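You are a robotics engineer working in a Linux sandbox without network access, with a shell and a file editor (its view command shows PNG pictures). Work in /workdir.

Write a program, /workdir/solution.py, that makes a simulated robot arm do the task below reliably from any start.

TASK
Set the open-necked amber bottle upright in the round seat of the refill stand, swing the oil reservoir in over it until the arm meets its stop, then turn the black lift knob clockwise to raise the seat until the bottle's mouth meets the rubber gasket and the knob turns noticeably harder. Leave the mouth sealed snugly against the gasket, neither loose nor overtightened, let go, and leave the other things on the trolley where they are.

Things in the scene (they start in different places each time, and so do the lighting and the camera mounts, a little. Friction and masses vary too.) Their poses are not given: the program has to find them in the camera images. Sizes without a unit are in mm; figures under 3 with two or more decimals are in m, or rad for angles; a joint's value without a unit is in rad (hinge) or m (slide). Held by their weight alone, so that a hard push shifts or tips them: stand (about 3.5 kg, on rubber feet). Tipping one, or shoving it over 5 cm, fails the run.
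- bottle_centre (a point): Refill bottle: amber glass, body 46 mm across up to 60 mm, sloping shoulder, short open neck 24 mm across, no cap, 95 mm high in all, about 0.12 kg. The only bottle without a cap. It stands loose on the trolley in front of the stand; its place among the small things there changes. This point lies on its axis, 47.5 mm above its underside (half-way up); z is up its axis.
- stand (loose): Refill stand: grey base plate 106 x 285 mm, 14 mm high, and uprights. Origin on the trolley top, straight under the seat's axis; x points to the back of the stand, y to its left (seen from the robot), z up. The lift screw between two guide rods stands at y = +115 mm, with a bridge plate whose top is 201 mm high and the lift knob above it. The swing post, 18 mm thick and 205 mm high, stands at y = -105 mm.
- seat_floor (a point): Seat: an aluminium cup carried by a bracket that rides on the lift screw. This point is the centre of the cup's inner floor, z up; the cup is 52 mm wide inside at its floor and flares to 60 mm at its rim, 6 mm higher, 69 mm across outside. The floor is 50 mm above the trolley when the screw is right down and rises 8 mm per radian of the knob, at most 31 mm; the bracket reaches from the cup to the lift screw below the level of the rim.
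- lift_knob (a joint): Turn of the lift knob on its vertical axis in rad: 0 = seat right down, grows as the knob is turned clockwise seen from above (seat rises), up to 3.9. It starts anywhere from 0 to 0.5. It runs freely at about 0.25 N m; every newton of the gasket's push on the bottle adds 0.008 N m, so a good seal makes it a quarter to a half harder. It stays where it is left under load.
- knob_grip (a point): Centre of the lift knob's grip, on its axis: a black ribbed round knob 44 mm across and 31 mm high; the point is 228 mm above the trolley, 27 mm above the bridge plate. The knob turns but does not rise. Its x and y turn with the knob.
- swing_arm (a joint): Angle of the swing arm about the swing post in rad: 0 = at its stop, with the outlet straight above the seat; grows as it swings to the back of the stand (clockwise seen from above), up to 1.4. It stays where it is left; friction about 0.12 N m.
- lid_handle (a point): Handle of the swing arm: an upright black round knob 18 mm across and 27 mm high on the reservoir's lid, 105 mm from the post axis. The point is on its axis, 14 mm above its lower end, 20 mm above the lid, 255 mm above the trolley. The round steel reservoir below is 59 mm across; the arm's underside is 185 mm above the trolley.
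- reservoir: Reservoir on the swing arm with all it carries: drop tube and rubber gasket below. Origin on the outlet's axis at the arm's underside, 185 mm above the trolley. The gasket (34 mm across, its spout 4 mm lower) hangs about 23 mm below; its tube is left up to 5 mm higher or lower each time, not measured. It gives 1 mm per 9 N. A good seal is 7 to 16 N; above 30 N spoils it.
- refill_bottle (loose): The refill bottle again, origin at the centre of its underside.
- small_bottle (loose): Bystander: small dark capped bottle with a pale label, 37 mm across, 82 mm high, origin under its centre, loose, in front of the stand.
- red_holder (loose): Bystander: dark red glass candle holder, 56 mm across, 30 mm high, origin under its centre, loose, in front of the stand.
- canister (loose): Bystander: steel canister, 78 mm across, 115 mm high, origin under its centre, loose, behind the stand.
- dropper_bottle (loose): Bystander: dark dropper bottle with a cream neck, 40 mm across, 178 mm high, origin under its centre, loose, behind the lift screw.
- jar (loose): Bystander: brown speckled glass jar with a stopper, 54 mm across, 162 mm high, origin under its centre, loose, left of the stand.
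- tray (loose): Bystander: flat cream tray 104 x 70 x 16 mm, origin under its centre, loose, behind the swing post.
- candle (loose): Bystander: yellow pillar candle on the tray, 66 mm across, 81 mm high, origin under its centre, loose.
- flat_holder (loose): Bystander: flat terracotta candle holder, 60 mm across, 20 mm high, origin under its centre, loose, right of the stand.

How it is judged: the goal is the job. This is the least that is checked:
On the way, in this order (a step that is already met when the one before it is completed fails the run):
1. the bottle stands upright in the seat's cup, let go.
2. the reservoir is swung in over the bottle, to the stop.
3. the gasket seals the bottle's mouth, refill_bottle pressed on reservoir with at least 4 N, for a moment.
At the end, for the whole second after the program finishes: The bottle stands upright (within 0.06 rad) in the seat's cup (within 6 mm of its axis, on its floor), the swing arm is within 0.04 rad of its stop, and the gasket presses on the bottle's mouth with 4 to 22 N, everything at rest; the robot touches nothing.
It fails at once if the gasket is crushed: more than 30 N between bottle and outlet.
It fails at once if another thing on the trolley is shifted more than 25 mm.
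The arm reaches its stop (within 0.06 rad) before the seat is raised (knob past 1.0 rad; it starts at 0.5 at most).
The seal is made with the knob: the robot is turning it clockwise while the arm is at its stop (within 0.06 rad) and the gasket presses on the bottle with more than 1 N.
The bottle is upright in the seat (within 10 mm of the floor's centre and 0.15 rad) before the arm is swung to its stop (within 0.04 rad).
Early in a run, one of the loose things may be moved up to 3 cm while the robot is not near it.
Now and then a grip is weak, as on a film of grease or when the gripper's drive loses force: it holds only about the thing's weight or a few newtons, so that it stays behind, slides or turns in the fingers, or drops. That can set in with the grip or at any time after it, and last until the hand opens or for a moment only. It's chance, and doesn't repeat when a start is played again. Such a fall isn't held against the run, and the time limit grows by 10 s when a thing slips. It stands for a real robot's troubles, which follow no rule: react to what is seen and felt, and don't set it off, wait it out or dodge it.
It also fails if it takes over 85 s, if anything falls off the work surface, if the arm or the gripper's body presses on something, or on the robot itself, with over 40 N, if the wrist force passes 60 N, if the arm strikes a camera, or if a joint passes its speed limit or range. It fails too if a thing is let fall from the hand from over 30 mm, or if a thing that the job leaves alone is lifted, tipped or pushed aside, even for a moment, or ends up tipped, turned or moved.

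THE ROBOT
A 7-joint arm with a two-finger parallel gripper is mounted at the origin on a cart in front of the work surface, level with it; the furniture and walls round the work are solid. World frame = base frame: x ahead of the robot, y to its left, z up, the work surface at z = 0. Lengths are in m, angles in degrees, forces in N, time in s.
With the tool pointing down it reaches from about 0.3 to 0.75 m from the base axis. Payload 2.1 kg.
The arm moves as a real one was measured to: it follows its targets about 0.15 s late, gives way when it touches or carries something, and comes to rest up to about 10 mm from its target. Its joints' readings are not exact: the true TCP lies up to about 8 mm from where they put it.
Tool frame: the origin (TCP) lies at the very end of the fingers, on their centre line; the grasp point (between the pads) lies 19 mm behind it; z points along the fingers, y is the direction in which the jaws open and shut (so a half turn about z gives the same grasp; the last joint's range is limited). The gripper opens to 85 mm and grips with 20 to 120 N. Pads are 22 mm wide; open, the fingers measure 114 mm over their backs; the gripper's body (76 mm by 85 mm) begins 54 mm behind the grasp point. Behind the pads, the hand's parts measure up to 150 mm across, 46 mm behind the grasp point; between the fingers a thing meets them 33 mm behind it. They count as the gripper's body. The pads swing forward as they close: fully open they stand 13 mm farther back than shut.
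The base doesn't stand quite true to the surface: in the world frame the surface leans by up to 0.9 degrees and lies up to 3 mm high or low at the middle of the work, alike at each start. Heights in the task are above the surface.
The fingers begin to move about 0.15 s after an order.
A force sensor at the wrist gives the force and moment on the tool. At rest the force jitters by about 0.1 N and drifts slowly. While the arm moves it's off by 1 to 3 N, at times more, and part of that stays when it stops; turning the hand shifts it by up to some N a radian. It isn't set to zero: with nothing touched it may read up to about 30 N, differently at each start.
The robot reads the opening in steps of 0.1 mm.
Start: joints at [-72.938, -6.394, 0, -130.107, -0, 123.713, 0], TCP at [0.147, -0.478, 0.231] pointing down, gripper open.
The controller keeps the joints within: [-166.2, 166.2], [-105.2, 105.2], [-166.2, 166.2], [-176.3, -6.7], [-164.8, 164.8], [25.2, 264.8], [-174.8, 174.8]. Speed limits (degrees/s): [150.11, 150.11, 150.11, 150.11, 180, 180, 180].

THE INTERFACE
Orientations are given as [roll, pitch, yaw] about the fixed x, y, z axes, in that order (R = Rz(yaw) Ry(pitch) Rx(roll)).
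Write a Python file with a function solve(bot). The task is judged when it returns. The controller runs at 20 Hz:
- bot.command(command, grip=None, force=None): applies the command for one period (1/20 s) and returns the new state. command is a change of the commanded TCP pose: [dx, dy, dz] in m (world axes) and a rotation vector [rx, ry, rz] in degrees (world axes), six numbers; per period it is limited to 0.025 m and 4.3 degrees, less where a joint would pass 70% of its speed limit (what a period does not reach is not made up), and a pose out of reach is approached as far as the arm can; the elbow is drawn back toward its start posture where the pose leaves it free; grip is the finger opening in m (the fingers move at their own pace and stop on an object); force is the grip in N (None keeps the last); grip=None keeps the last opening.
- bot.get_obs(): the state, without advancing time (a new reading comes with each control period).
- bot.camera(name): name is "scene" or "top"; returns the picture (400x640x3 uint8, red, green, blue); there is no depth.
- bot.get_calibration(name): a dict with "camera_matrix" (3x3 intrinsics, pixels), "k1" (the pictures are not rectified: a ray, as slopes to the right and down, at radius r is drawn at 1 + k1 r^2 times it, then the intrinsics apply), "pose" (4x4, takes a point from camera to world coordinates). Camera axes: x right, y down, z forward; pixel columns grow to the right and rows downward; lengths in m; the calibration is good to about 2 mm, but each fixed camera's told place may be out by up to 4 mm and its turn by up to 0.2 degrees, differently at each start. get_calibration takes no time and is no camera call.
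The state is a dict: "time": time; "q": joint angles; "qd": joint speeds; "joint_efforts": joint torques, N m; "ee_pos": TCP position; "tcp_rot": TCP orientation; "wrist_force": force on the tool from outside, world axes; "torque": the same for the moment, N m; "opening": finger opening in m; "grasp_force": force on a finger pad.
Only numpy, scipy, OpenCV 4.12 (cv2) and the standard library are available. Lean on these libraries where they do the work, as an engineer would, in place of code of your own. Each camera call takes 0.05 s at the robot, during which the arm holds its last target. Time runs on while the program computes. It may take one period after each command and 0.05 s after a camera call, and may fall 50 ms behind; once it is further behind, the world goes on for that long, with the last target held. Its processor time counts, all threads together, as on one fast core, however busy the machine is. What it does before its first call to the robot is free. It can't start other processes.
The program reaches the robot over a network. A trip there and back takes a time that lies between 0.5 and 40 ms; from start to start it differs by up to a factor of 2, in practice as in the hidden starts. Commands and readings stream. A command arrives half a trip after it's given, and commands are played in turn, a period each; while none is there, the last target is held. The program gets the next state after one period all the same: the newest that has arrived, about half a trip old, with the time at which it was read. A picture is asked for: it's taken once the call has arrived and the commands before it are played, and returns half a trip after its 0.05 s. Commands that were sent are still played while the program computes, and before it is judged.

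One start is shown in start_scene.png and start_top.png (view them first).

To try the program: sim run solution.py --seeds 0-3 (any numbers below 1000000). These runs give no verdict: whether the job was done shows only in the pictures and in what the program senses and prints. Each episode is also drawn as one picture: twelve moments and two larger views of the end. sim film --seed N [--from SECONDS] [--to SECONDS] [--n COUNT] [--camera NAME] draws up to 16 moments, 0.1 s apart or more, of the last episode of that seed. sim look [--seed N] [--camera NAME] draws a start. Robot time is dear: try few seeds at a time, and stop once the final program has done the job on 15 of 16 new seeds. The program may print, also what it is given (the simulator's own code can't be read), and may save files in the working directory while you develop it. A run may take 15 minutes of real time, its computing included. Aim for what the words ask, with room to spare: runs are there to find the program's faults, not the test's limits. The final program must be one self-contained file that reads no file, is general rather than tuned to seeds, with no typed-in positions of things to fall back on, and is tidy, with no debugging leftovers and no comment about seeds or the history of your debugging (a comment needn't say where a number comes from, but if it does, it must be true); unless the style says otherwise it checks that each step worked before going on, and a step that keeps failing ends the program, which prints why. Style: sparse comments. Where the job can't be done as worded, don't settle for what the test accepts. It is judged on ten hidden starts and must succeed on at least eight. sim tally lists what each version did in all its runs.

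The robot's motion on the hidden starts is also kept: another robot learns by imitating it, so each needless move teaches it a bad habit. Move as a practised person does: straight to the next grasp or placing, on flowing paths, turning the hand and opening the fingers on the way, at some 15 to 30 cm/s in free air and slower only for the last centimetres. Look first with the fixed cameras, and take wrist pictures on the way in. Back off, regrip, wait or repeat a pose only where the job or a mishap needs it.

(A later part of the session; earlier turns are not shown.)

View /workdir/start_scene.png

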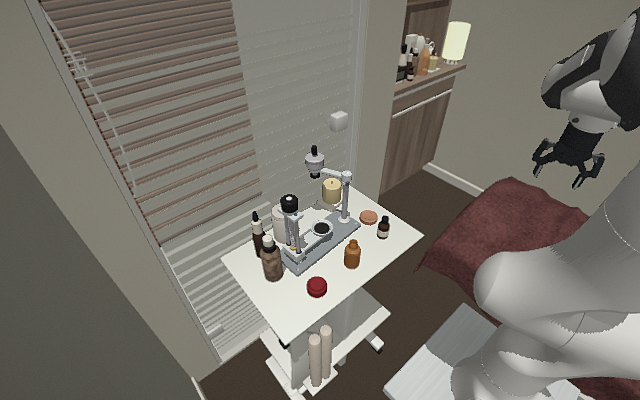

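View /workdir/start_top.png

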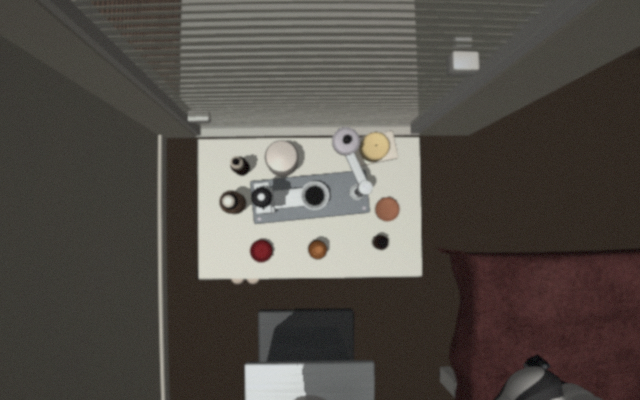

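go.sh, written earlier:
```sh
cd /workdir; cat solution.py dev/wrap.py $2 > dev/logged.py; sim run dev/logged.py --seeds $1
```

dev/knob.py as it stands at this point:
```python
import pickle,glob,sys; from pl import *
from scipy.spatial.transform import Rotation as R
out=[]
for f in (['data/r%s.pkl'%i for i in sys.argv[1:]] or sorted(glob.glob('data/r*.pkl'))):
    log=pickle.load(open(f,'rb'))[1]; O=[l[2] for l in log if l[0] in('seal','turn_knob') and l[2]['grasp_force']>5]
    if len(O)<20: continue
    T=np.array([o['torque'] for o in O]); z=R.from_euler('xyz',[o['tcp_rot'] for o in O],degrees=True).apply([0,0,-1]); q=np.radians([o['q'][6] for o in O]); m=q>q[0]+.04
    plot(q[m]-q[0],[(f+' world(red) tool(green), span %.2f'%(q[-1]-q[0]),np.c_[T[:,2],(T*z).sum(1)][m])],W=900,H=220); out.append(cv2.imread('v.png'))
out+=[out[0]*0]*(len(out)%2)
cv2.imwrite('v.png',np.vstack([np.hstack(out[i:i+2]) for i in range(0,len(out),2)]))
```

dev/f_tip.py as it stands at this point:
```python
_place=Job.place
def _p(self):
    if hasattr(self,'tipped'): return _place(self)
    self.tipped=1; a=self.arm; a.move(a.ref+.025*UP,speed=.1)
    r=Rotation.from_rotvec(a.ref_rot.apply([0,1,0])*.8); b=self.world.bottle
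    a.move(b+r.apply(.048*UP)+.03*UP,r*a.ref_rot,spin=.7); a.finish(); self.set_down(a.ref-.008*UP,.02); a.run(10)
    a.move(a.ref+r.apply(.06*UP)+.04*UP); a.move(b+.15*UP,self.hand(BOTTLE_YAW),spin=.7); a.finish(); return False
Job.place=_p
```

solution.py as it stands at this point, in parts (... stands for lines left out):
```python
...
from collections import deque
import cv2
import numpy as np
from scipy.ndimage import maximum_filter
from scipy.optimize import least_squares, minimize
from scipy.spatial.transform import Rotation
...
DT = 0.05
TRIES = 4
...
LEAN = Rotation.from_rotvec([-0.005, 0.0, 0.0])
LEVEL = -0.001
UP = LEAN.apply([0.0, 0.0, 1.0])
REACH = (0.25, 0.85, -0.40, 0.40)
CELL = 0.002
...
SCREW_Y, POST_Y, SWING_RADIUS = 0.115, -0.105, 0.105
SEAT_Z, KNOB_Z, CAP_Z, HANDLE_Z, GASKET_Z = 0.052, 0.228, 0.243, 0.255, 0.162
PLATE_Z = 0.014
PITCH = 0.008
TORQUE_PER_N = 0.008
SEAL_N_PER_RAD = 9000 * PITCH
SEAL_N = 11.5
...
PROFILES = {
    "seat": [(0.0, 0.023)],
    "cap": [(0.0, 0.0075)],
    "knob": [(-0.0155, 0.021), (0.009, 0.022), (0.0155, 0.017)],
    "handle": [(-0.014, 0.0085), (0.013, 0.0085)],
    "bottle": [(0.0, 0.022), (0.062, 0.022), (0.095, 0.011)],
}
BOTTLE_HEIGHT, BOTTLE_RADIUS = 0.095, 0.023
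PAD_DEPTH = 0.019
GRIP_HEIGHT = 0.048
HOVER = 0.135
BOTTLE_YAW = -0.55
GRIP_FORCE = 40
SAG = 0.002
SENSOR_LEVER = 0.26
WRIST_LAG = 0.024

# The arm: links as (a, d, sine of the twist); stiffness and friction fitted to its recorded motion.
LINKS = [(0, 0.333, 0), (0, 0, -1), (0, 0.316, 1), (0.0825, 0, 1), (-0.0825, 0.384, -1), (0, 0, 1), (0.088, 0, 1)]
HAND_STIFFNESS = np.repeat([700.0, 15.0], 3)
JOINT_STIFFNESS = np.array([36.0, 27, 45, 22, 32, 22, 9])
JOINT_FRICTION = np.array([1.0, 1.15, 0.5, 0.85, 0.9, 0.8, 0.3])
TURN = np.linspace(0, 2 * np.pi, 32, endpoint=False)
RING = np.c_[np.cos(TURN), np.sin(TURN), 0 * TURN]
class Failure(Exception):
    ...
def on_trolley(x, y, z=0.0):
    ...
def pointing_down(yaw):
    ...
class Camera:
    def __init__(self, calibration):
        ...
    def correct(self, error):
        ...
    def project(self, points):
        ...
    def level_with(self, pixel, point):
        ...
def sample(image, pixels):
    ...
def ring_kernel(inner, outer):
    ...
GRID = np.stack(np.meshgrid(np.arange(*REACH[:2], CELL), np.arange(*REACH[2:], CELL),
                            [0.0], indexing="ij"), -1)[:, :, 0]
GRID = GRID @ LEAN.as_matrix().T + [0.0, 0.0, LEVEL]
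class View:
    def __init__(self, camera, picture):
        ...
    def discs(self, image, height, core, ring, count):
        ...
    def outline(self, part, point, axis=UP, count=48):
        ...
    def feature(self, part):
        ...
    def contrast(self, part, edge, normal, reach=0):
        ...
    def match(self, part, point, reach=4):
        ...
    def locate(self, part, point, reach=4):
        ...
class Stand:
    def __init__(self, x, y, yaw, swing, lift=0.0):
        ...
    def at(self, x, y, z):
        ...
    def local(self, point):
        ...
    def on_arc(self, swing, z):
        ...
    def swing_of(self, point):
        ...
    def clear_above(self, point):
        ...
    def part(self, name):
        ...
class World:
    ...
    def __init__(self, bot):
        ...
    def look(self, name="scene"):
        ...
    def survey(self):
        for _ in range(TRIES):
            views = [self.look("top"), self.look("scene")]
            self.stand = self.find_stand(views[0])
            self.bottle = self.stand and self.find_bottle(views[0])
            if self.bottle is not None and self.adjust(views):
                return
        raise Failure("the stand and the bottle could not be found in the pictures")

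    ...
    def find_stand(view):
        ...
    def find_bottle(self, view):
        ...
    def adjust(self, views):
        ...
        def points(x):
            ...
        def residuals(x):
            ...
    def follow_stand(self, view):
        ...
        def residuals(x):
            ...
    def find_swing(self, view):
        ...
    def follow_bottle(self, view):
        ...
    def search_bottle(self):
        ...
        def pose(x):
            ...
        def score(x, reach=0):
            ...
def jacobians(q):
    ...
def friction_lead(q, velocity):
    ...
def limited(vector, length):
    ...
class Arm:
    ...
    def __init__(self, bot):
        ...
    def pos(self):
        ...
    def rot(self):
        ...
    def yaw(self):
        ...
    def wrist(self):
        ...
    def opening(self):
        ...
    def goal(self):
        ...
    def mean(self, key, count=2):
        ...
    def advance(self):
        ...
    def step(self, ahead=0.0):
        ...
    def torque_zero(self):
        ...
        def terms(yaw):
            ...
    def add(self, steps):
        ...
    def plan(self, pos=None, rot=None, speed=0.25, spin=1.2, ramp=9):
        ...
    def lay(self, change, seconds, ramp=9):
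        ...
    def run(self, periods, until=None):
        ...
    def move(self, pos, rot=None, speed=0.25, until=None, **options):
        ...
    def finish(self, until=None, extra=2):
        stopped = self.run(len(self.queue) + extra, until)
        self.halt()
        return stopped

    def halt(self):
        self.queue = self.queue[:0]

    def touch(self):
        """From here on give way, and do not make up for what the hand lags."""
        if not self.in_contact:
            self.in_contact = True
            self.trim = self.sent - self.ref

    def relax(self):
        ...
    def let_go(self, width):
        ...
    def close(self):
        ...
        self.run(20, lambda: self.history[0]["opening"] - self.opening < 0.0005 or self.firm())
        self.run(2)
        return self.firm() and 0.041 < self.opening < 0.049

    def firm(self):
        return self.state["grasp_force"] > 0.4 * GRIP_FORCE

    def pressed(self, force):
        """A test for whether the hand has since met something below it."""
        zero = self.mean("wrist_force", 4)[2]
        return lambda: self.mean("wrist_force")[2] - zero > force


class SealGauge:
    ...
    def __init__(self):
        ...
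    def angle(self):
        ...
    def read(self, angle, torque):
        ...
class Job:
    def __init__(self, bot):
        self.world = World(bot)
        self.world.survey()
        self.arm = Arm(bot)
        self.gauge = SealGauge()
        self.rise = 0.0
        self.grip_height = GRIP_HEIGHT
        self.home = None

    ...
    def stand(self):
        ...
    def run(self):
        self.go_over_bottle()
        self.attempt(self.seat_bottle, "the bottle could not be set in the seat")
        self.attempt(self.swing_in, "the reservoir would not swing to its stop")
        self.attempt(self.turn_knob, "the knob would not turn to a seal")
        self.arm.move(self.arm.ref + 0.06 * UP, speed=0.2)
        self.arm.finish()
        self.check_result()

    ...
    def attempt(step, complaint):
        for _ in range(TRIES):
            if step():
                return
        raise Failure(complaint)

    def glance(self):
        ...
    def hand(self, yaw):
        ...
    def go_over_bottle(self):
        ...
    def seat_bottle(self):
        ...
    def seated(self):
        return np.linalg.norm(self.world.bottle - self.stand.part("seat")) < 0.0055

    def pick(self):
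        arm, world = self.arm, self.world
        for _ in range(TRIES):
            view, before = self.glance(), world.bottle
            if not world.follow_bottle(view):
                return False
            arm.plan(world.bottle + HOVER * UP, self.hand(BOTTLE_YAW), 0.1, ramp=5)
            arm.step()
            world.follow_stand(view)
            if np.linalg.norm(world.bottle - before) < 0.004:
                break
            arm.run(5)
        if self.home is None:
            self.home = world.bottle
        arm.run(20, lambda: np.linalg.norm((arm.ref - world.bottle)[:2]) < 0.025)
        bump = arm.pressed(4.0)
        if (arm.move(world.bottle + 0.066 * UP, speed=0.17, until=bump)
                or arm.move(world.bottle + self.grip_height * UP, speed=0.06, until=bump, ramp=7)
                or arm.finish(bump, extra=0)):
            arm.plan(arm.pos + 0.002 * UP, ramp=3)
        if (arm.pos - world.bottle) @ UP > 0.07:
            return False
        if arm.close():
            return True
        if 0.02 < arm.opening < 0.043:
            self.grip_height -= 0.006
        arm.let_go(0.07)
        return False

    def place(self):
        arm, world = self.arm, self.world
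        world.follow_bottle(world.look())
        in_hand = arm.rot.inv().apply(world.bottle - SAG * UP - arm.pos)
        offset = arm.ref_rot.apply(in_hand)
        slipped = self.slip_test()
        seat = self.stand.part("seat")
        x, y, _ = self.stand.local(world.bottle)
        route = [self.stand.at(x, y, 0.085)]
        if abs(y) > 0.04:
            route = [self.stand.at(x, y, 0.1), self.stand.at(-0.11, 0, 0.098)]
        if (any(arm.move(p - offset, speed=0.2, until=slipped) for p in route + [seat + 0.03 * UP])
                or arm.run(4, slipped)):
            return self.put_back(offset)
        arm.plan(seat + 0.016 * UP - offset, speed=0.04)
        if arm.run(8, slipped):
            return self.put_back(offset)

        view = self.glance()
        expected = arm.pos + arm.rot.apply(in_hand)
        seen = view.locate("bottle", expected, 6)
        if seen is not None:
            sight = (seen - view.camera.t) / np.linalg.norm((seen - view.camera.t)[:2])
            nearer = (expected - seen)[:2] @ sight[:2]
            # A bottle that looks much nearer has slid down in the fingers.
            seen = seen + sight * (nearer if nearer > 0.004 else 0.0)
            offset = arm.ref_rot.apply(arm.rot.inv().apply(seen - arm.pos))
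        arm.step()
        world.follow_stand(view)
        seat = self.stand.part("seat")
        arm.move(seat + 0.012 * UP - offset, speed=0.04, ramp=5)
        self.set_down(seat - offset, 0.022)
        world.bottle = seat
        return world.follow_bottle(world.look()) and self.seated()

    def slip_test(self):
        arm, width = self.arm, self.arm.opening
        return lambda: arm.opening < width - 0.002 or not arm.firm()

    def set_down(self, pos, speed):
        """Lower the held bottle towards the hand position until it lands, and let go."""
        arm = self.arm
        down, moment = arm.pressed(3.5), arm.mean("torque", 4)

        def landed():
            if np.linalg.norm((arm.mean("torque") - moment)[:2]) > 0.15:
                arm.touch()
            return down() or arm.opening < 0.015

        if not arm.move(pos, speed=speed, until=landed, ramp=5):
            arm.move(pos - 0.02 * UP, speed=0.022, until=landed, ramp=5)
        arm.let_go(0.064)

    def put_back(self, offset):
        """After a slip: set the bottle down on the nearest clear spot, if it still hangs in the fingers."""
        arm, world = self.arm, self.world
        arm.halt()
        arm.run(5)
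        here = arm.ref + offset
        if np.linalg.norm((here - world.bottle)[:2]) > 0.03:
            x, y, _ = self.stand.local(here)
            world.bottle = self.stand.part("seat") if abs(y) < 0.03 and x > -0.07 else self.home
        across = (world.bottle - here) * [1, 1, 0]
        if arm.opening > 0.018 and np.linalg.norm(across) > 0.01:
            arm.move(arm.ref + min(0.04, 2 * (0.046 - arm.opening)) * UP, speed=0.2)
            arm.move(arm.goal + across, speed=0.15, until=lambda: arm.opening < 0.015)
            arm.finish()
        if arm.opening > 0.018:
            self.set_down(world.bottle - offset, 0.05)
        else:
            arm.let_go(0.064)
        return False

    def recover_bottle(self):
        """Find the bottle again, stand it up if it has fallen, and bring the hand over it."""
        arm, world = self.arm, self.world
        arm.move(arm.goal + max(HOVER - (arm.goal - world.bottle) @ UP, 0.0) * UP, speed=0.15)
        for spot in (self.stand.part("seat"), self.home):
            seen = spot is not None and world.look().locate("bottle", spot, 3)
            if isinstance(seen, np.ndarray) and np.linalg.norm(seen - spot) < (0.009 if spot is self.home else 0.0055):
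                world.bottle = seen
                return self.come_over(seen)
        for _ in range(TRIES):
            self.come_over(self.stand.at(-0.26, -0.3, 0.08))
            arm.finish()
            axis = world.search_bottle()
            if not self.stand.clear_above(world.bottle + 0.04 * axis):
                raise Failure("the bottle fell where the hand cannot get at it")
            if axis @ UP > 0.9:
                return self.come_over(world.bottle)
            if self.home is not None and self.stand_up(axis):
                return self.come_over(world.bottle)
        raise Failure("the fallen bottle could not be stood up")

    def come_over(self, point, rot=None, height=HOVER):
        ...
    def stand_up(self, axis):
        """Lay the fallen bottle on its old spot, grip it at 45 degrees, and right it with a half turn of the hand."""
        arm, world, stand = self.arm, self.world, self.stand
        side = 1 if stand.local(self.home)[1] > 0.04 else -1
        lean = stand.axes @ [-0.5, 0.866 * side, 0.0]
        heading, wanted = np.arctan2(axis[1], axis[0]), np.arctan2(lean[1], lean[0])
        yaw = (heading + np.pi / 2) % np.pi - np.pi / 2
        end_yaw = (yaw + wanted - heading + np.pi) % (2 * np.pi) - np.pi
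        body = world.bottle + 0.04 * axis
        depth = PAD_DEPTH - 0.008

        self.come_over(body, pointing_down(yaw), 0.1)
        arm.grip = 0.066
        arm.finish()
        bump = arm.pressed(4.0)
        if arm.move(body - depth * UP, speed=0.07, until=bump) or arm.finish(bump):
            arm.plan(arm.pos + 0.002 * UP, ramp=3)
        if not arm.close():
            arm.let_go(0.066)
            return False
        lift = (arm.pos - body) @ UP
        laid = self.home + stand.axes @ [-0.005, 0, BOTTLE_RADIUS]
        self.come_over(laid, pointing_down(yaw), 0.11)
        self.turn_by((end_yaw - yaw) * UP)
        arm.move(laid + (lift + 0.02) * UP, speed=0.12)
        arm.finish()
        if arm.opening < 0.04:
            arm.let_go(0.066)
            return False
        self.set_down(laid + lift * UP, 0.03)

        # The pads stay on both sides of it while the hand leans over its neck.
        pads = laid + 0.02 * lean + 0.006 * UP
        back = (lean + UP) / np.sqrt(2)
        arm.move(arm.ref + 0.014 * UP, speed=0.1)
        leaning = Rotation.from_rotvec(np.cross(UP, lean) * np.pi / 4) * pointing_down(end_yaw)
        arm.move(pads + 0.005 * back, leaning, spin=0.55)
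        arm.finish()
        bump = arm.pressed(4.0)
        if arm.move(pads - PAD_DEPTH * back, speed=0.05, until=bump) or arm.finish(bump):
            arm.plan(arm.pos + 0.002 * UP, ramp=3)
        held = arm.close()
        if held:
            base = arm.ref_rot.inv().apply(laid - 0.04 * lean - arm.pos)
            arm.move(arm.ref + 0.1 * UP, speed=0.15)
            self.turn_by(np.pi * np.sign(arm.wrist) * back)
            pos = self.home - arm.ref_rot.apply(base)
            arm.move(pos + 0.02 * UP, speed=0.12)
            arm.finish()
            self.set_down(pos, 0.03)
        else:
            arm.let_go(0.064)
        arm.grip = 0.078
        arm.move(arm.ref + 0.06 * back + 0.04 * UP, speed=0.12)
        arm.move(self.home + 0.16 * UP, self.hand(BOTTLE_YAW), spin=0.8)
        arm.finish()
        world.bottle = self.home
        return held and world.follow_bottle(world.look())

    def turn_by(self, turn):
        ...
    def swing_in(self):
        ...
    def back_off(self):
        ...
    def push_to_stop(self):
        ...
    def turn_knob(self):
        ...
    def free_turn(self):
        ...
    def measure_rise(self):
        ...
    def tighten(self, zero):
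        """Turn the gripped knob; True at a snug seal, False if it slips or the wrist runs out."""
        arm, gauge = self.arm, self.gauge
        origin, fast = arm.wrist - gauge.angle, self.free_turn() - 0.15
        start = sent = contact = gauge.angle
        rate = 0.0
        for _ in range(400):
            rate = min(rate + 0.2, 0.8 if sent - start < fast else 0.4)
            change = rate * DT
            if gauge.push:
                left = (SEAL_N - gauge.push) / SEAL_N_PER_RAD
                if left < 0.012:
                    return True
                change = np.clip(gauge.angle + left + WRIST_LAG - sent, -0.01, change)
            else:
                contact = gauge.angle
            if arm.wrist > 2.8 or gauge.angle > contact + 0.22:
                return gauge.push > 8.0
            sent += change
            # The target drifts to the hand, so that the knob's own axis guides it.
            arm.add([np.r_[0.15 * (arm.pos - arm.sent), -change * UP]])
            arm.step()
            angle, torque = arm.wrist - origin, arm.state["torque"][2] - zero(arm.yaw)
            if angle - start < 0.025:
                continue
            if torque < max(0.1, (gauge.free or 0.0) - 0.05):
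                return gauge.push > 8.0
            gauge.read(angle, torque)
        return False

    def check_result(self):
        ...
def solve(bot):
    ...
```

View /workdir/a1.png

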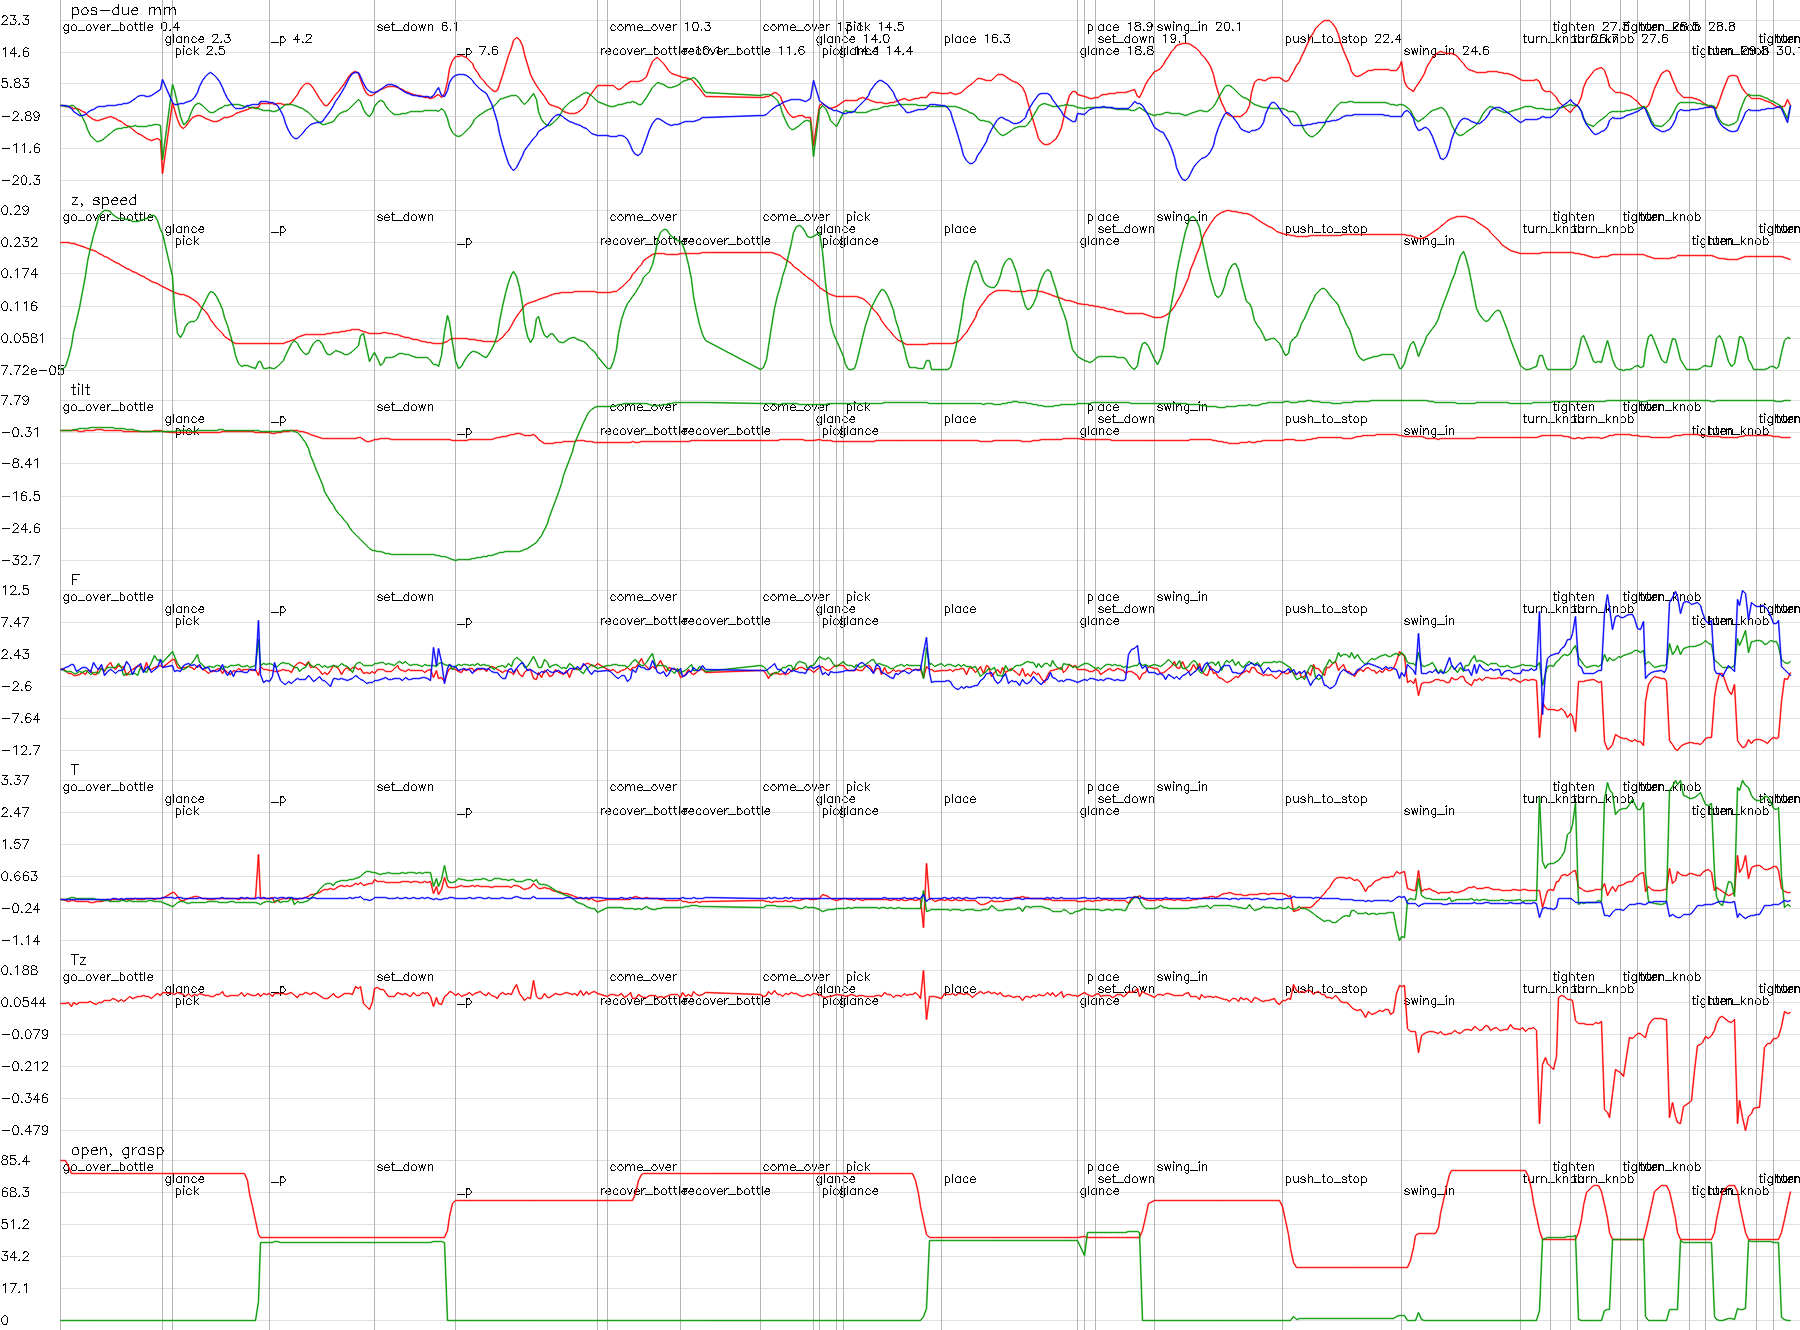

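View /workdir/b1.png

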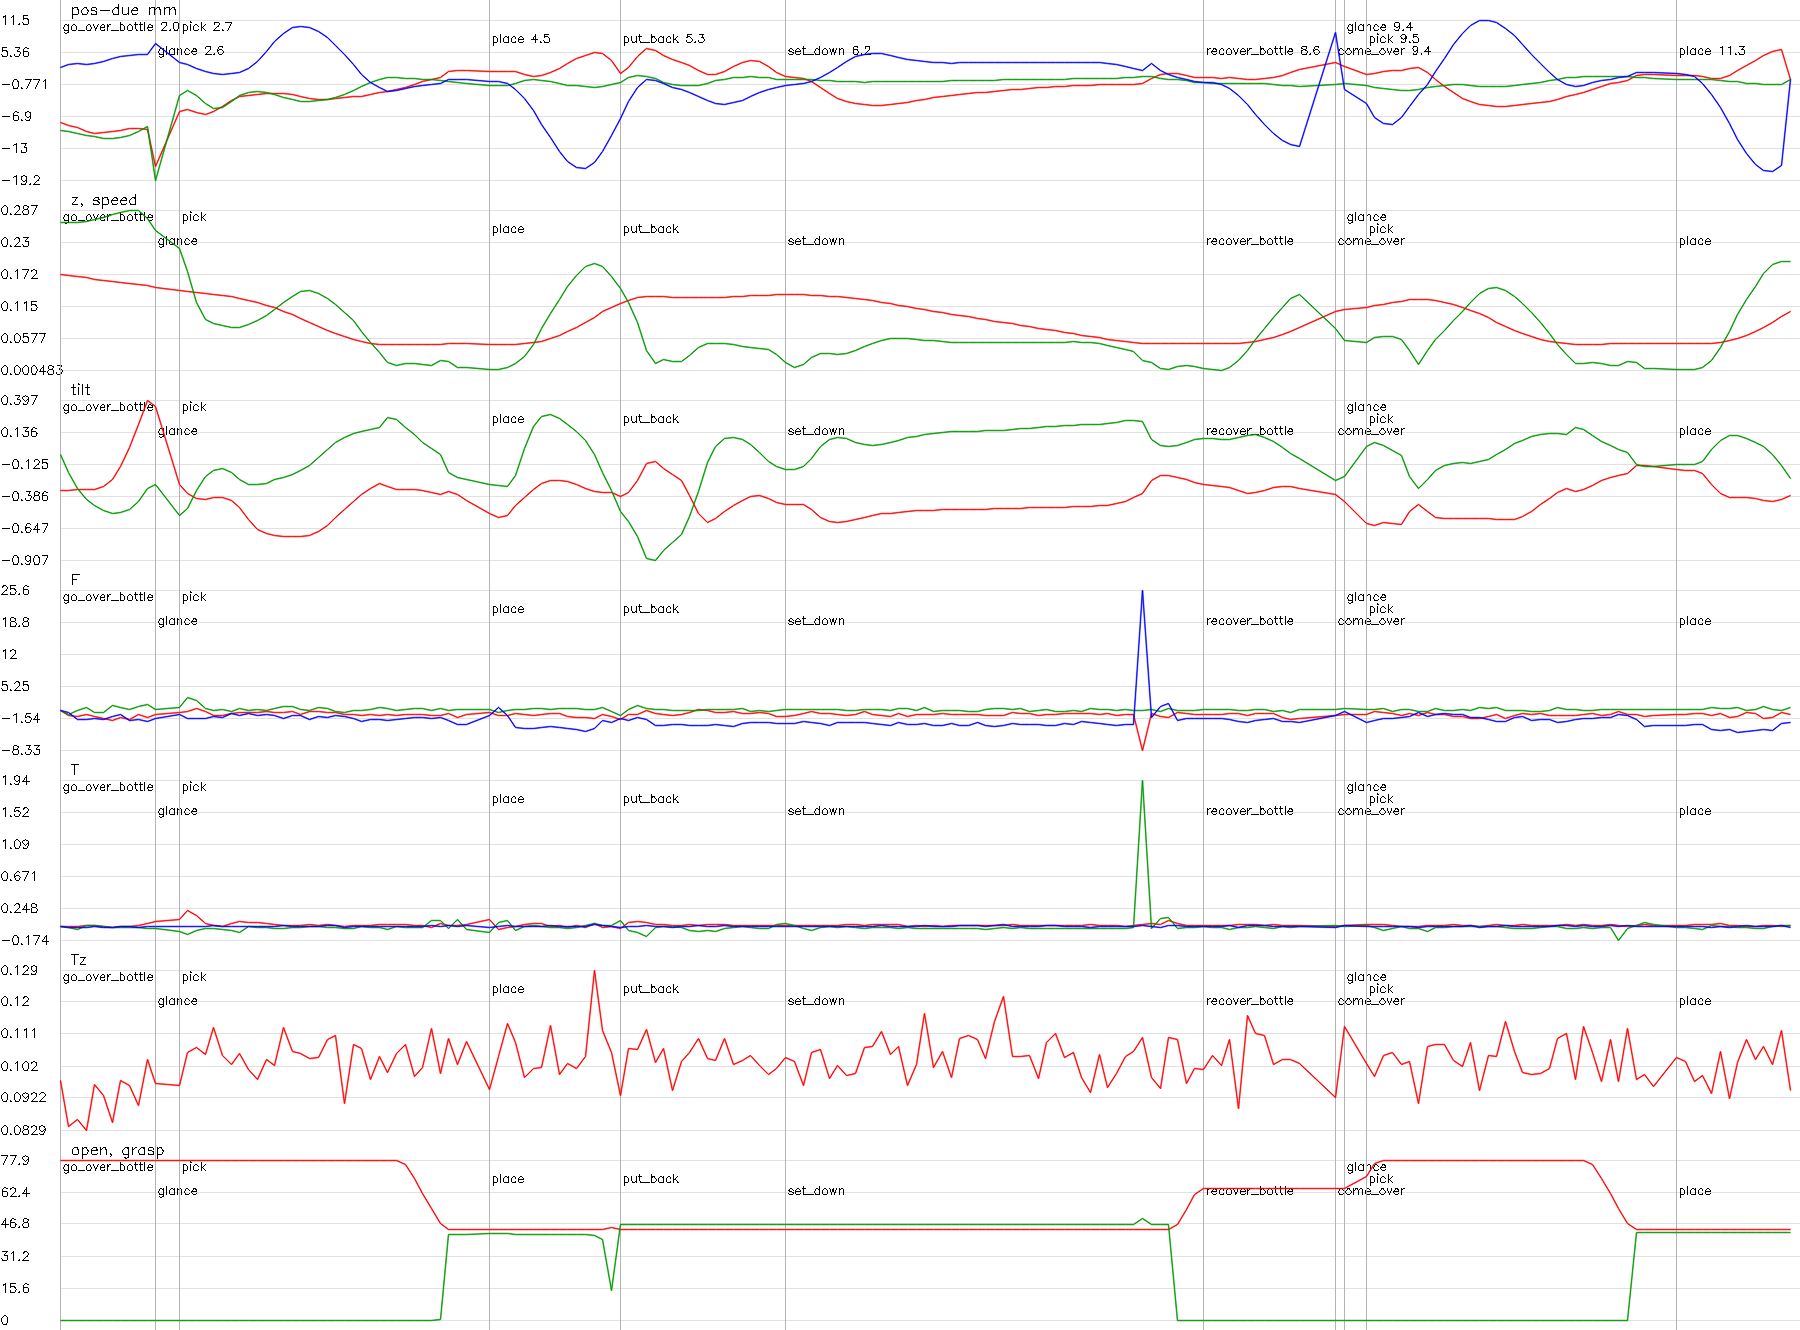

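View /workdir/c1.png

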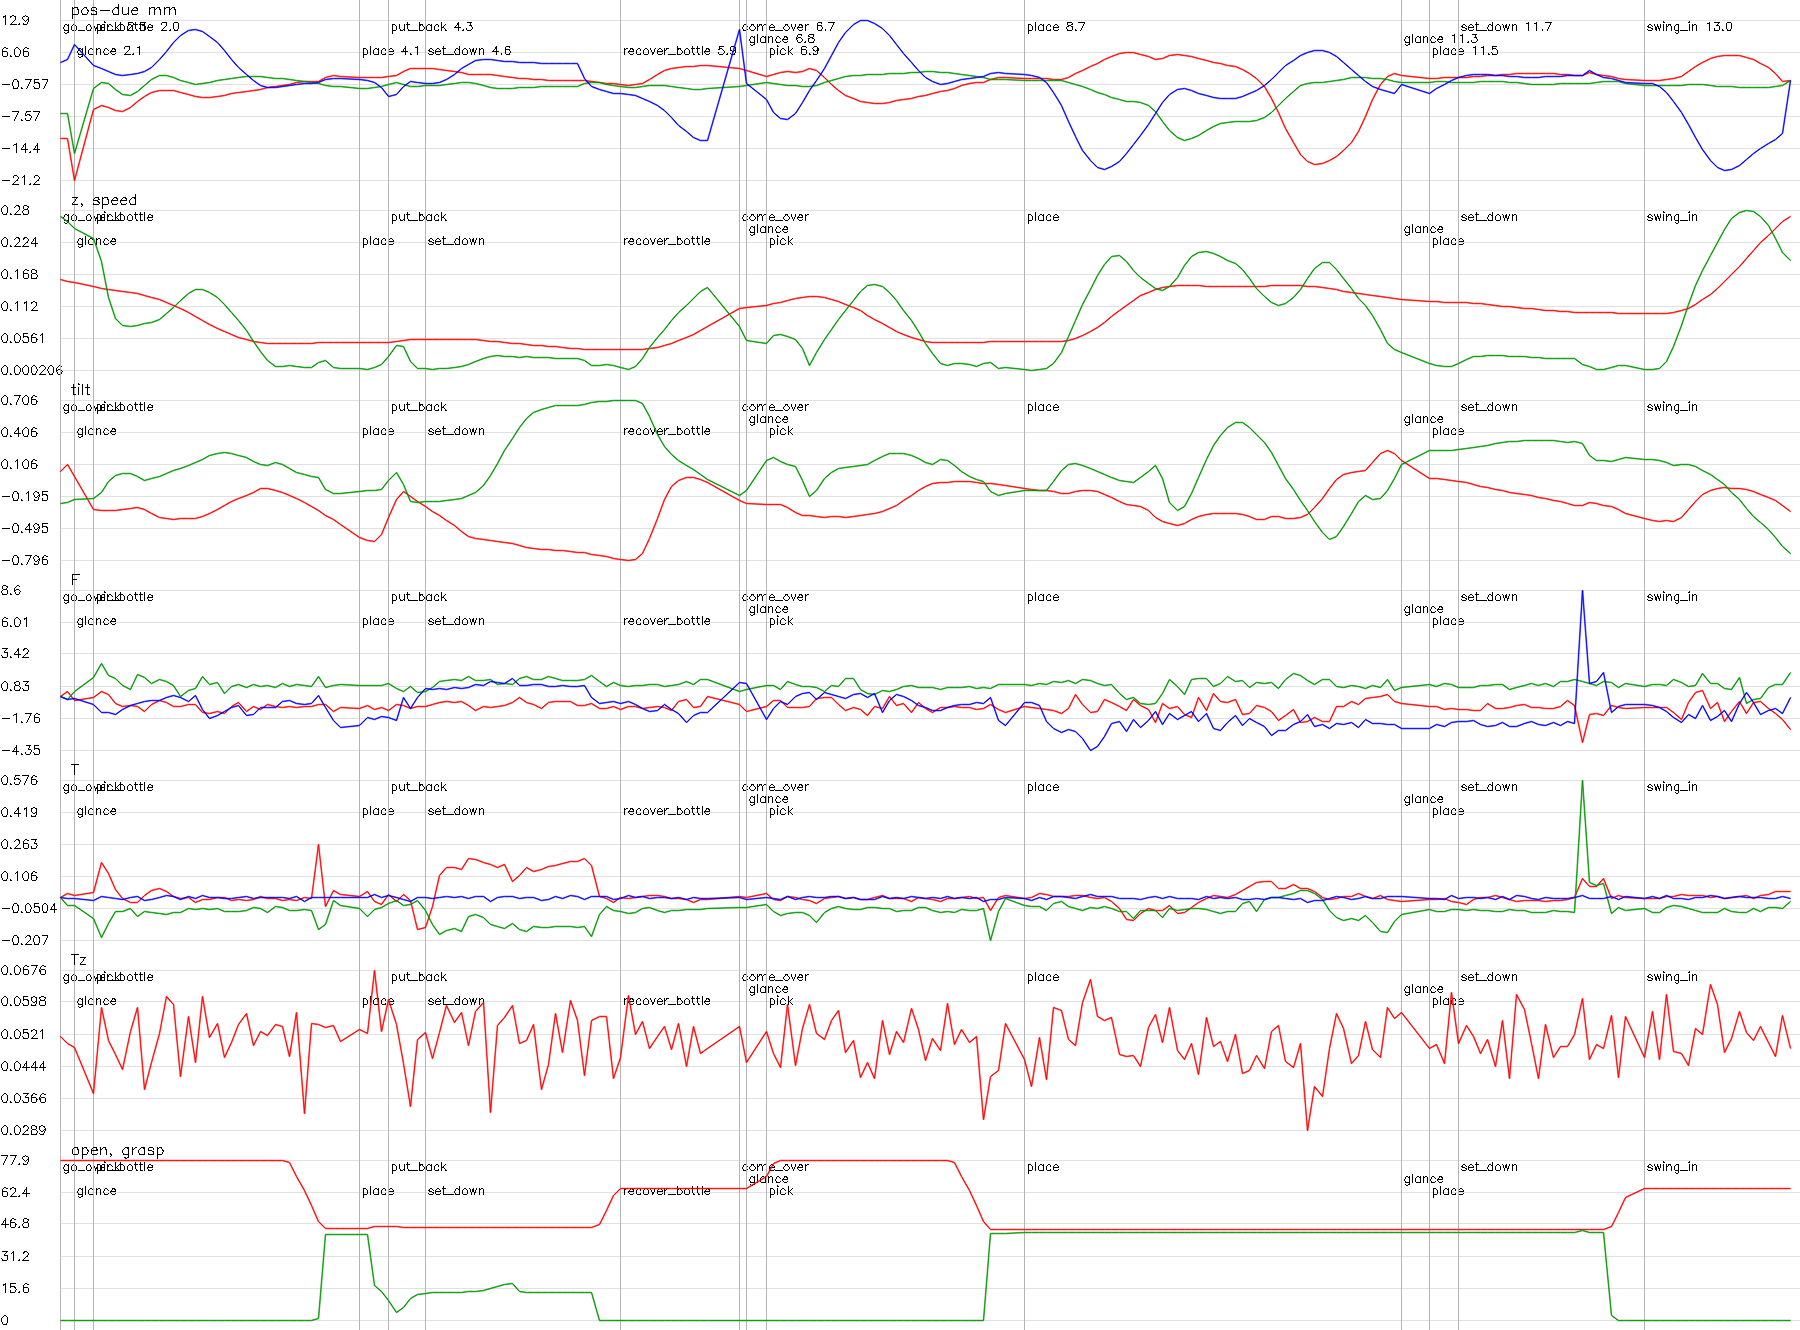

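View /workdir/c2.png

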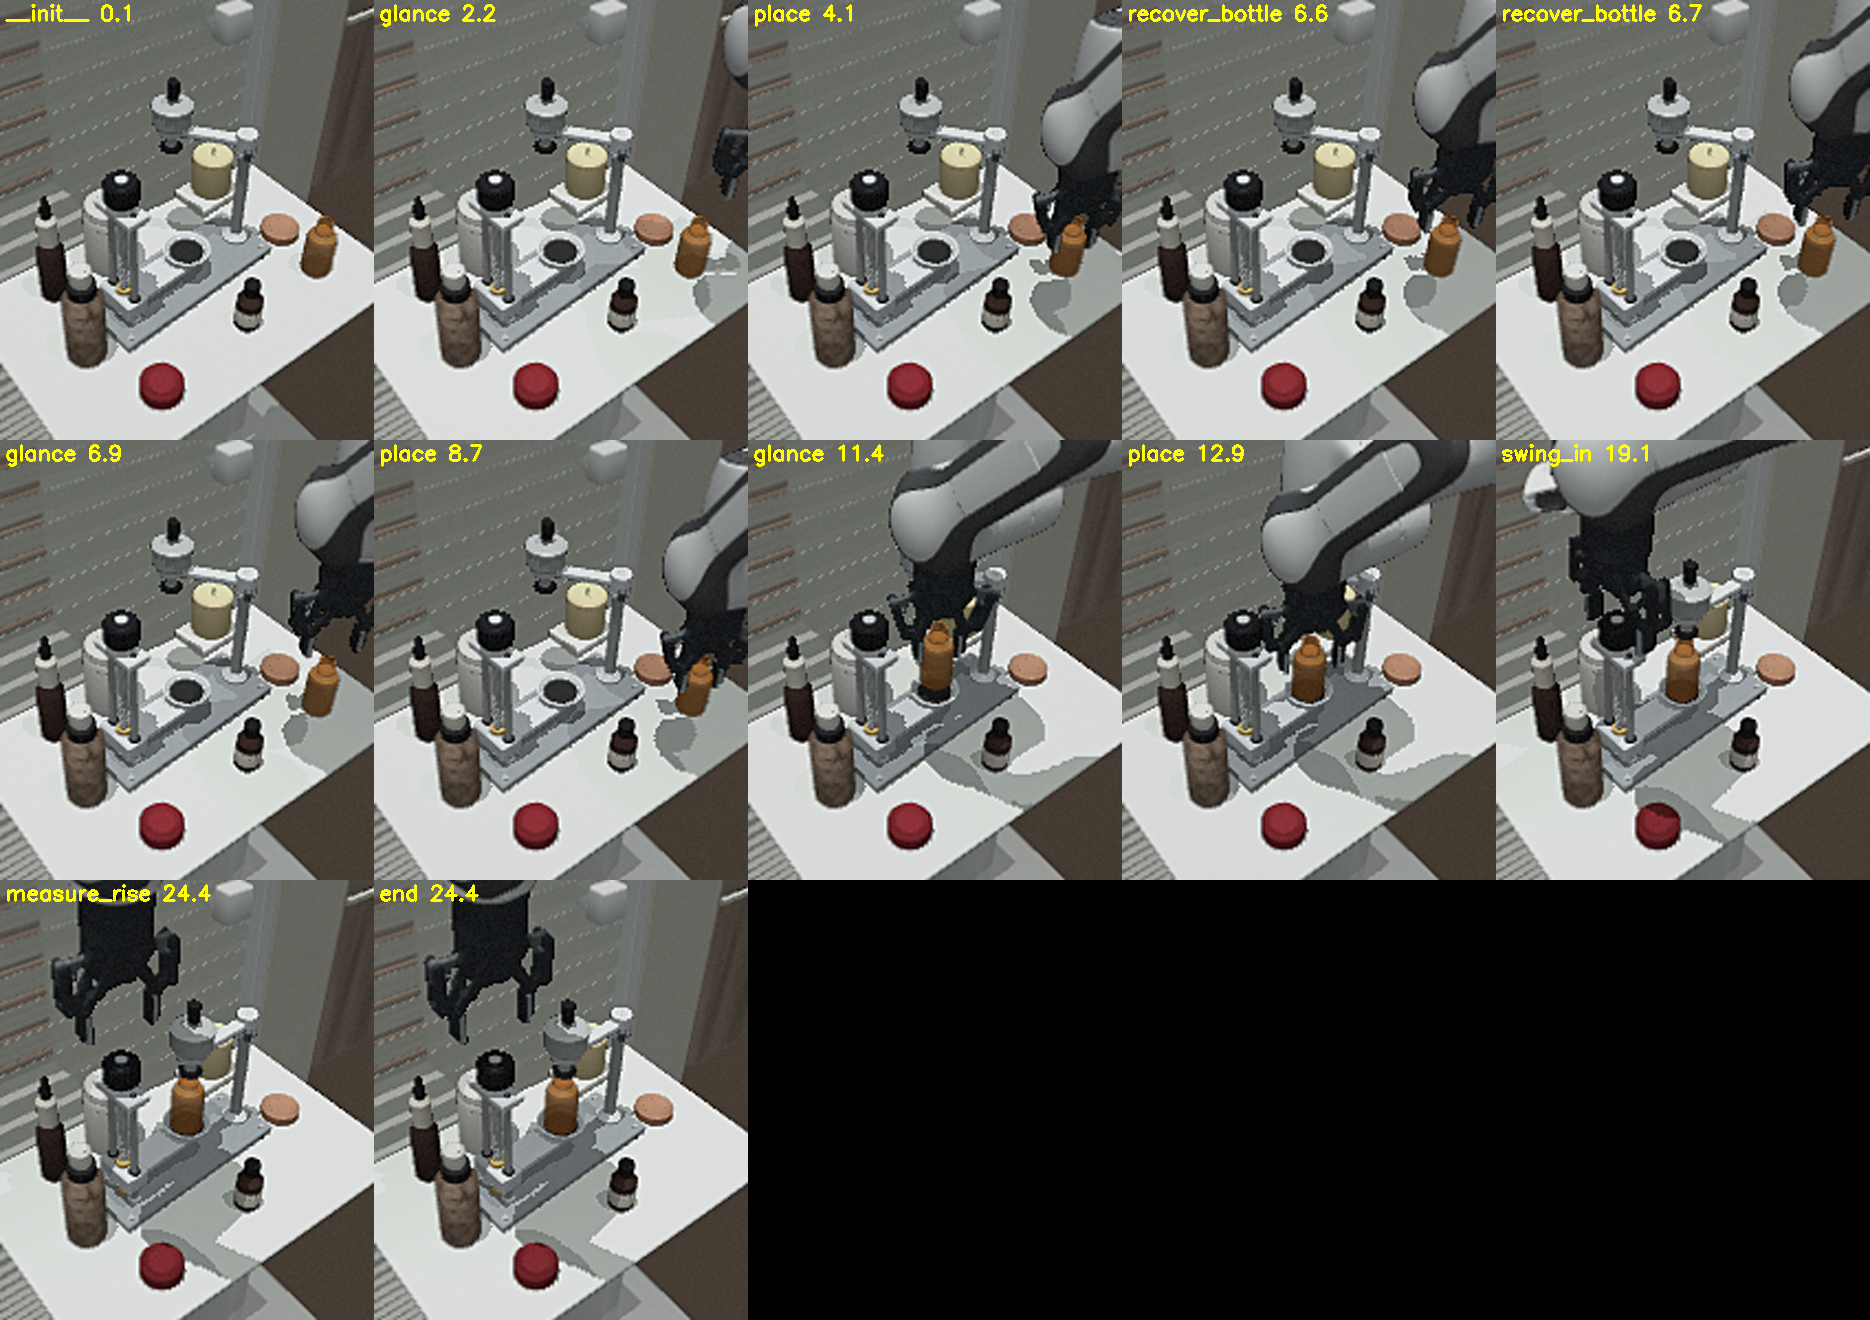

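```bash
cd /workdir; python3 - <<'E'
s=open('solution.py').read()
def rep(a,b):
    global s
    assert s.count(a)==1,(s.count(a),a); s=s.replace(a,b)
def between(a,b,new):
    global s
    i=s.index(a); j=s.index(b,i); s=s[:i]+new+s[j:]
rep("GRIP_HEIGHT = 0.048","GRIP_HEIGHT = 0.045")
rep('''        return self.state["grasp_force"] > 0.4 * GRIP_FORCE
''','''        return max(s["grasp_force"] for s in list(self.history)[-2:]) > 0.6 * GRIP_FORCE
''')
rep('''    def touch(self):''','''    def realign(self):
        """Make up for any part of a turn that the controller left out near a joint's limits."""
        self.finish(extra=6)
        if (self.sent_rot * self.rot.inv()).magnitude() > 0.035:
            pos, rot = self.ref, self.ref_rot
            self.ref = self.sent = self.due = self.pos
            self.ref_rot = self.sent_rot = self.rot
            self.trim = np.zeros(3)
            self.move(pos, rot, speed=0.1, spin=0.5)
            self.finish()

    def touch(self):''')
rep('''    def pressed(self''','''    def descend(self, *legs):
        """Go down by (position, speed) legs to a grip, stopping short if something is met."""
        bump = self.pressed(4.0)
        if any(self.move(pos, speed=speed, until=bump, ramp=8) for pos, speed in legs) or self.finish(bump, 0):
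            self.plan(self.pos + 0.002 * UP, ramp=3)

    def pressed(self''')
between('''        bump = arm.pressed(4.0)
        if (arm.move(world.bottle + 0.066''',"        if (arm.pos - world.bottle)","        arm.descend((world.bottle + 0.064 * UP, 0.17), (world.bottle + self.grip_height * UP, 0.06))\n")
between('''        bump = arm.pressed(4.0)
        if arm.move(body''',"        if not arm.close()","        arm.descend((body - depth * UP, 0.07))\n")
between('''        arm.finish()
        bump = arm.pressed(4.0)
        if arm.move(pads''',"        held =","        arm.realign()\n        arm.descend((pads - PAD_DEPTH * back, 0.05))\n")
rep('''            arm.move(pos + 0.02 * UP, speed=0.12)
            arm.finish()
            self.set_down(pos, 0.03)''','''            arm.move(pos + 0.03 * UP, speed=0.12)
            arm.realign()
            self.set_down(pos)''')
rep('''spin=0.8)
        arm.finish()''','''spin=0.8)
        arm.realign()''')
rep("self.set_down(laid + lift * UP, 0.03)","self.set_down(laid + lift * UP)")
rep("self.set_down(world.bottle - offset, 0.05)","self.set_down(world.bottle - offset)")
rep('''        arm.move(seat + 0.012 * UP - offset, speed=0.04, ramp=5)
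        self.set_down(seat - offset, 0.022)''','''        self.set_down(seat - offset)''')
rep("def set_down(self, pos, speed):","def set_down(self, pos):")
between("        if not arm.move(pos, speed=speed","        arm.let_go(0.064)",'''        speed = np.clip(4 * np.linalg.norm(arm.goal - pos - 0.012 * UP), 0.03, 0.08)
        if not arm.move(pos + 0.012 * UP, speed=speed, until=landed, ramp=5):
            arm.move(pos - 0.015 * UP, speed=0.022, until=landed, ramp=5)
''')
between("        slipped = self.slip_test()","        view = self.glance()\n        expected",'''        seat = self.stand.part("seat")
        x, y, _ = self.stand.local(world.bottle)
        route = [self.stand.at(x, y, 0.085)]
        if abs(y) > 0.04:
            route = [self.stand.at(x, y, 0.1), self.stand.at(-0.11, 0, 0.098)]
        if not self.carry([p - offset for p in route + [seat + 0.03 * UP]], seat + 0.016 * UP - offset):
            self.put_back(offset)
            return False

''')
between("    def slip_test","    def set_down",'''    def carry(self, route, hover):
        """Take the bottle along the route and on towards the hover; False if the grip gives."""
        arm, width = self.arm, self.arm.opening

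        def slipping():
            return arm.opening < width - 0.002 or not arm.firm()

        for _ in range(TRIES):
            while route and not arm.move(route[0], speed=0.2, until=slipping):
                route = route[1:]
            if not route and not arm.run(4, slipping):
                arm.plan(hover, speed=0.04)
                if not arm.run(8, slipping):
                    return True
            arm.halt()
            arm.run(4)
            if slipping():
                break
            route = route or [hover]
        return False

''')
rep('''        arm.halt()
        arm.run(5)
        here''','''        here''')
rep('''            arm.let_go(0.064)
        return False

    def recover''','''            arm.let_go(0.064)

    def recover''')
between("        for spot in (self.stand.part","        for _ in range(TRIES):\n            self.come_over",'''        arm.run(3)
        view = self.glance()
        for spot, tolerance in ((self.stand.part("seat"), SEATED), (self.home, 0.009)):
            seen = view.locate("bottle", spot, 3)
            if seen is not None and np.linalg.norm(seen - spot) < tolerance:
                world.bottle = seen
                return self.come_over(seen)
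''')
rep('''            if axis @ UP > 0.9:
                return self.come_over(world.bottle)
            if self.home is not None and self.stand_up(axis):
''','''            if axis @ UP > 0.9 or self.stand_up(axis):
''')
rep("        self.home = None\n","        self.home = self.world.bottle\n        self.handled = False\n")
rep('''        if self.home is None:
            self.home = world.bottle
''','''        if not self.handled:
            self.home, self.handled = world.bottle, True
''')
rep('''self.stand.part("seat")) < 0.0055''','''self.stand.part("seat")) < SEATED''')
rep("SAG = 0.002\n","SAG = 0.002\nSEATED = 0.0055\n")
rep("            if arm.wrist > 2.8 or gauge","            if not arm.firm() or arm.wrist > 2.8 or gauge")
open('solution.py','w').write(s)
E
cat > dev/moved.py <<'E'
import sys; sys.path.insert(0,'/workdir'); from solution import *; import pickle,glob
np.set_printoptions(suppress=True,precision=1); rng=np.random.default_rng(0)
class B:
    def __init__(s,cal,pics): s.cal=cal; s.p=list(pics)
    def camera(s,n): return s.p.pop(0)[3]
    def get_calibration(s,n): return s.cal[n]
for f in sorted(glob.glob('data/r*.pkl')):
    cal,log,pics,st=pickle.load(open(f,'rb')); w=World(B(cal,pics)); w.survey(); s=w.stand; b=w.bottle; cam=w.cameras['scene']
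    G=[View(cam,p[3]) for p in pics if p[0]=='glance' and p[1]['time']<3.6]; E=[];Eb=[]
    for k in range(8):
        a=rng.uniform(0,6.3); d=.03*np.array([np.cos(a),np.sin(a),0]); w.stand=Stand(s.x+d[0],s.y+d[1],s.yaw+rng.uniform(-.1,.1),s.swing,s.lift); w.bottle=b+d
        for v in G: w.follow_stand(v)
        w.follow_bottle(G[-1]); E.append(max(np.linalg.norm(w.stand.part(p)-s.part(p)) for p in('seat','cap','handle'))); Eb.append(np.linalg.norm(w.bottle-b))
    print(f,len(G),np.array(E)*1e3,round(max(Eb)*1e3,1))
E
python3 dev/moved.py
sed -i 's/\*\.8); b=/*-.9); b=/; s/self.set_down(a.ref-.008\*UP,.02)/self.set_down(a.ref-.012*UP)/; s/spin=.7); a.finish(); return/spin=.7); a.realign(); return/' dev/f_tip.py; bash dev/go.sh 9-10 dev/f_tip.py
```

```text
data/r01013.pkl 1 [0.3 0.3 0.3 0.3 0.3 0.3 0.3 0.3] 1.3
data/r09956.pkl 2 [0.1 0.1 0.1 0.1 0.1 0.1 0.1 0.1] 1.4
data/r20539.pkl 1 [0.3 0.2 0.3 0.2 0.3 0.3 0.3 0.3] 1.8
data/r22775.pkl 1 [0.5 0.6 0.5 0.6 0.5 0.6 0.6 0.5] 1.3
data/r27067.pkl 2 [0.8 0.8 0.7 0.5 0.9 0.8 0.7 0.7] 1.3
data/r27395.pkl 1 [0.4 0.5 0.6 0.4 0.5 0.4 0.4 0.4] 1.2
data/r32980.pkl 1 [0.2 0.2 0.2 0.2 0.2 0.2 0.2 0.2] 1.3
data/r33832.pkl 1 [0.3 0.3 0.2 0.3 0.3 0.2 0.3 0.2] 0.7
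data/r38657.pkl 1 [0.3 0.3 0.4 0.3 0.3 0.3 0.3 0.3] 1.3
data/r38660.pkl 1 [0.6 0.5 0.6 0.5 0.5 0.6 0.5 0.6] 1.0
data/r40347.pkl 1 [0.3 0.3 0.4 0.3 0.4 0.3 0.2 0.3] 1.3
data/r51382.pkl 1 [0.1 0.1 0.1 0.1 0.1 0.1 0.1 0.1] 1.2
data/r76664.pkl 2 [0.4 0.4 0.3 0.4 0.4 0.4 0.3 0.4] 1.4
data/r77066.pkl 1 [0.2 0.3 0.3 0.3 0.2 0.2 0.2 0.2] 1.3
data/r95486.pkl 2 [0.3 0.3 0.3 0.3 0.3 0.3 0.3 0.3] 1.4
seed 9: ran (48.85 s, 1.69 s of it while the program computed)
  peaks (forces smoothed over 0.04 s; joint_speed as a share of its limit): {'wrist_N': 9.71, 'joint_speed': 0.6}
  printed:
    Stopped: the fallen bottle could not be stood up
    id 38660 2.2 bottle [0.3 0.7]; 2.2 handle [ 1.2 -1.3]; 13.2 bottle None; 13.2 bottle None; 33.1 handle [ 1.2 -1.3]; 41.6 handle [ 1.2 -1.3]
       no seal data index -1 is out of bounds for axis 0 with size 0
seed 10: stopped at 6.17 s: the arm or the gripper's body pressed on something with over 40 N (gripper body/arm wrist3 on reservoir_c1) (6.17 s, 0.13 s of it while the program computed)
  peaks (forces smoothed over 0.04 s; joint_speed as a share of its limit): {'wrist_N': 36.89, 'joint_speed': 0.37}
seed 9 drawn, picture: /workdir/pics/film_34_9.png
seed 10 drawn, picture: /workdir/pics/film_34_10.png
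2 run
```

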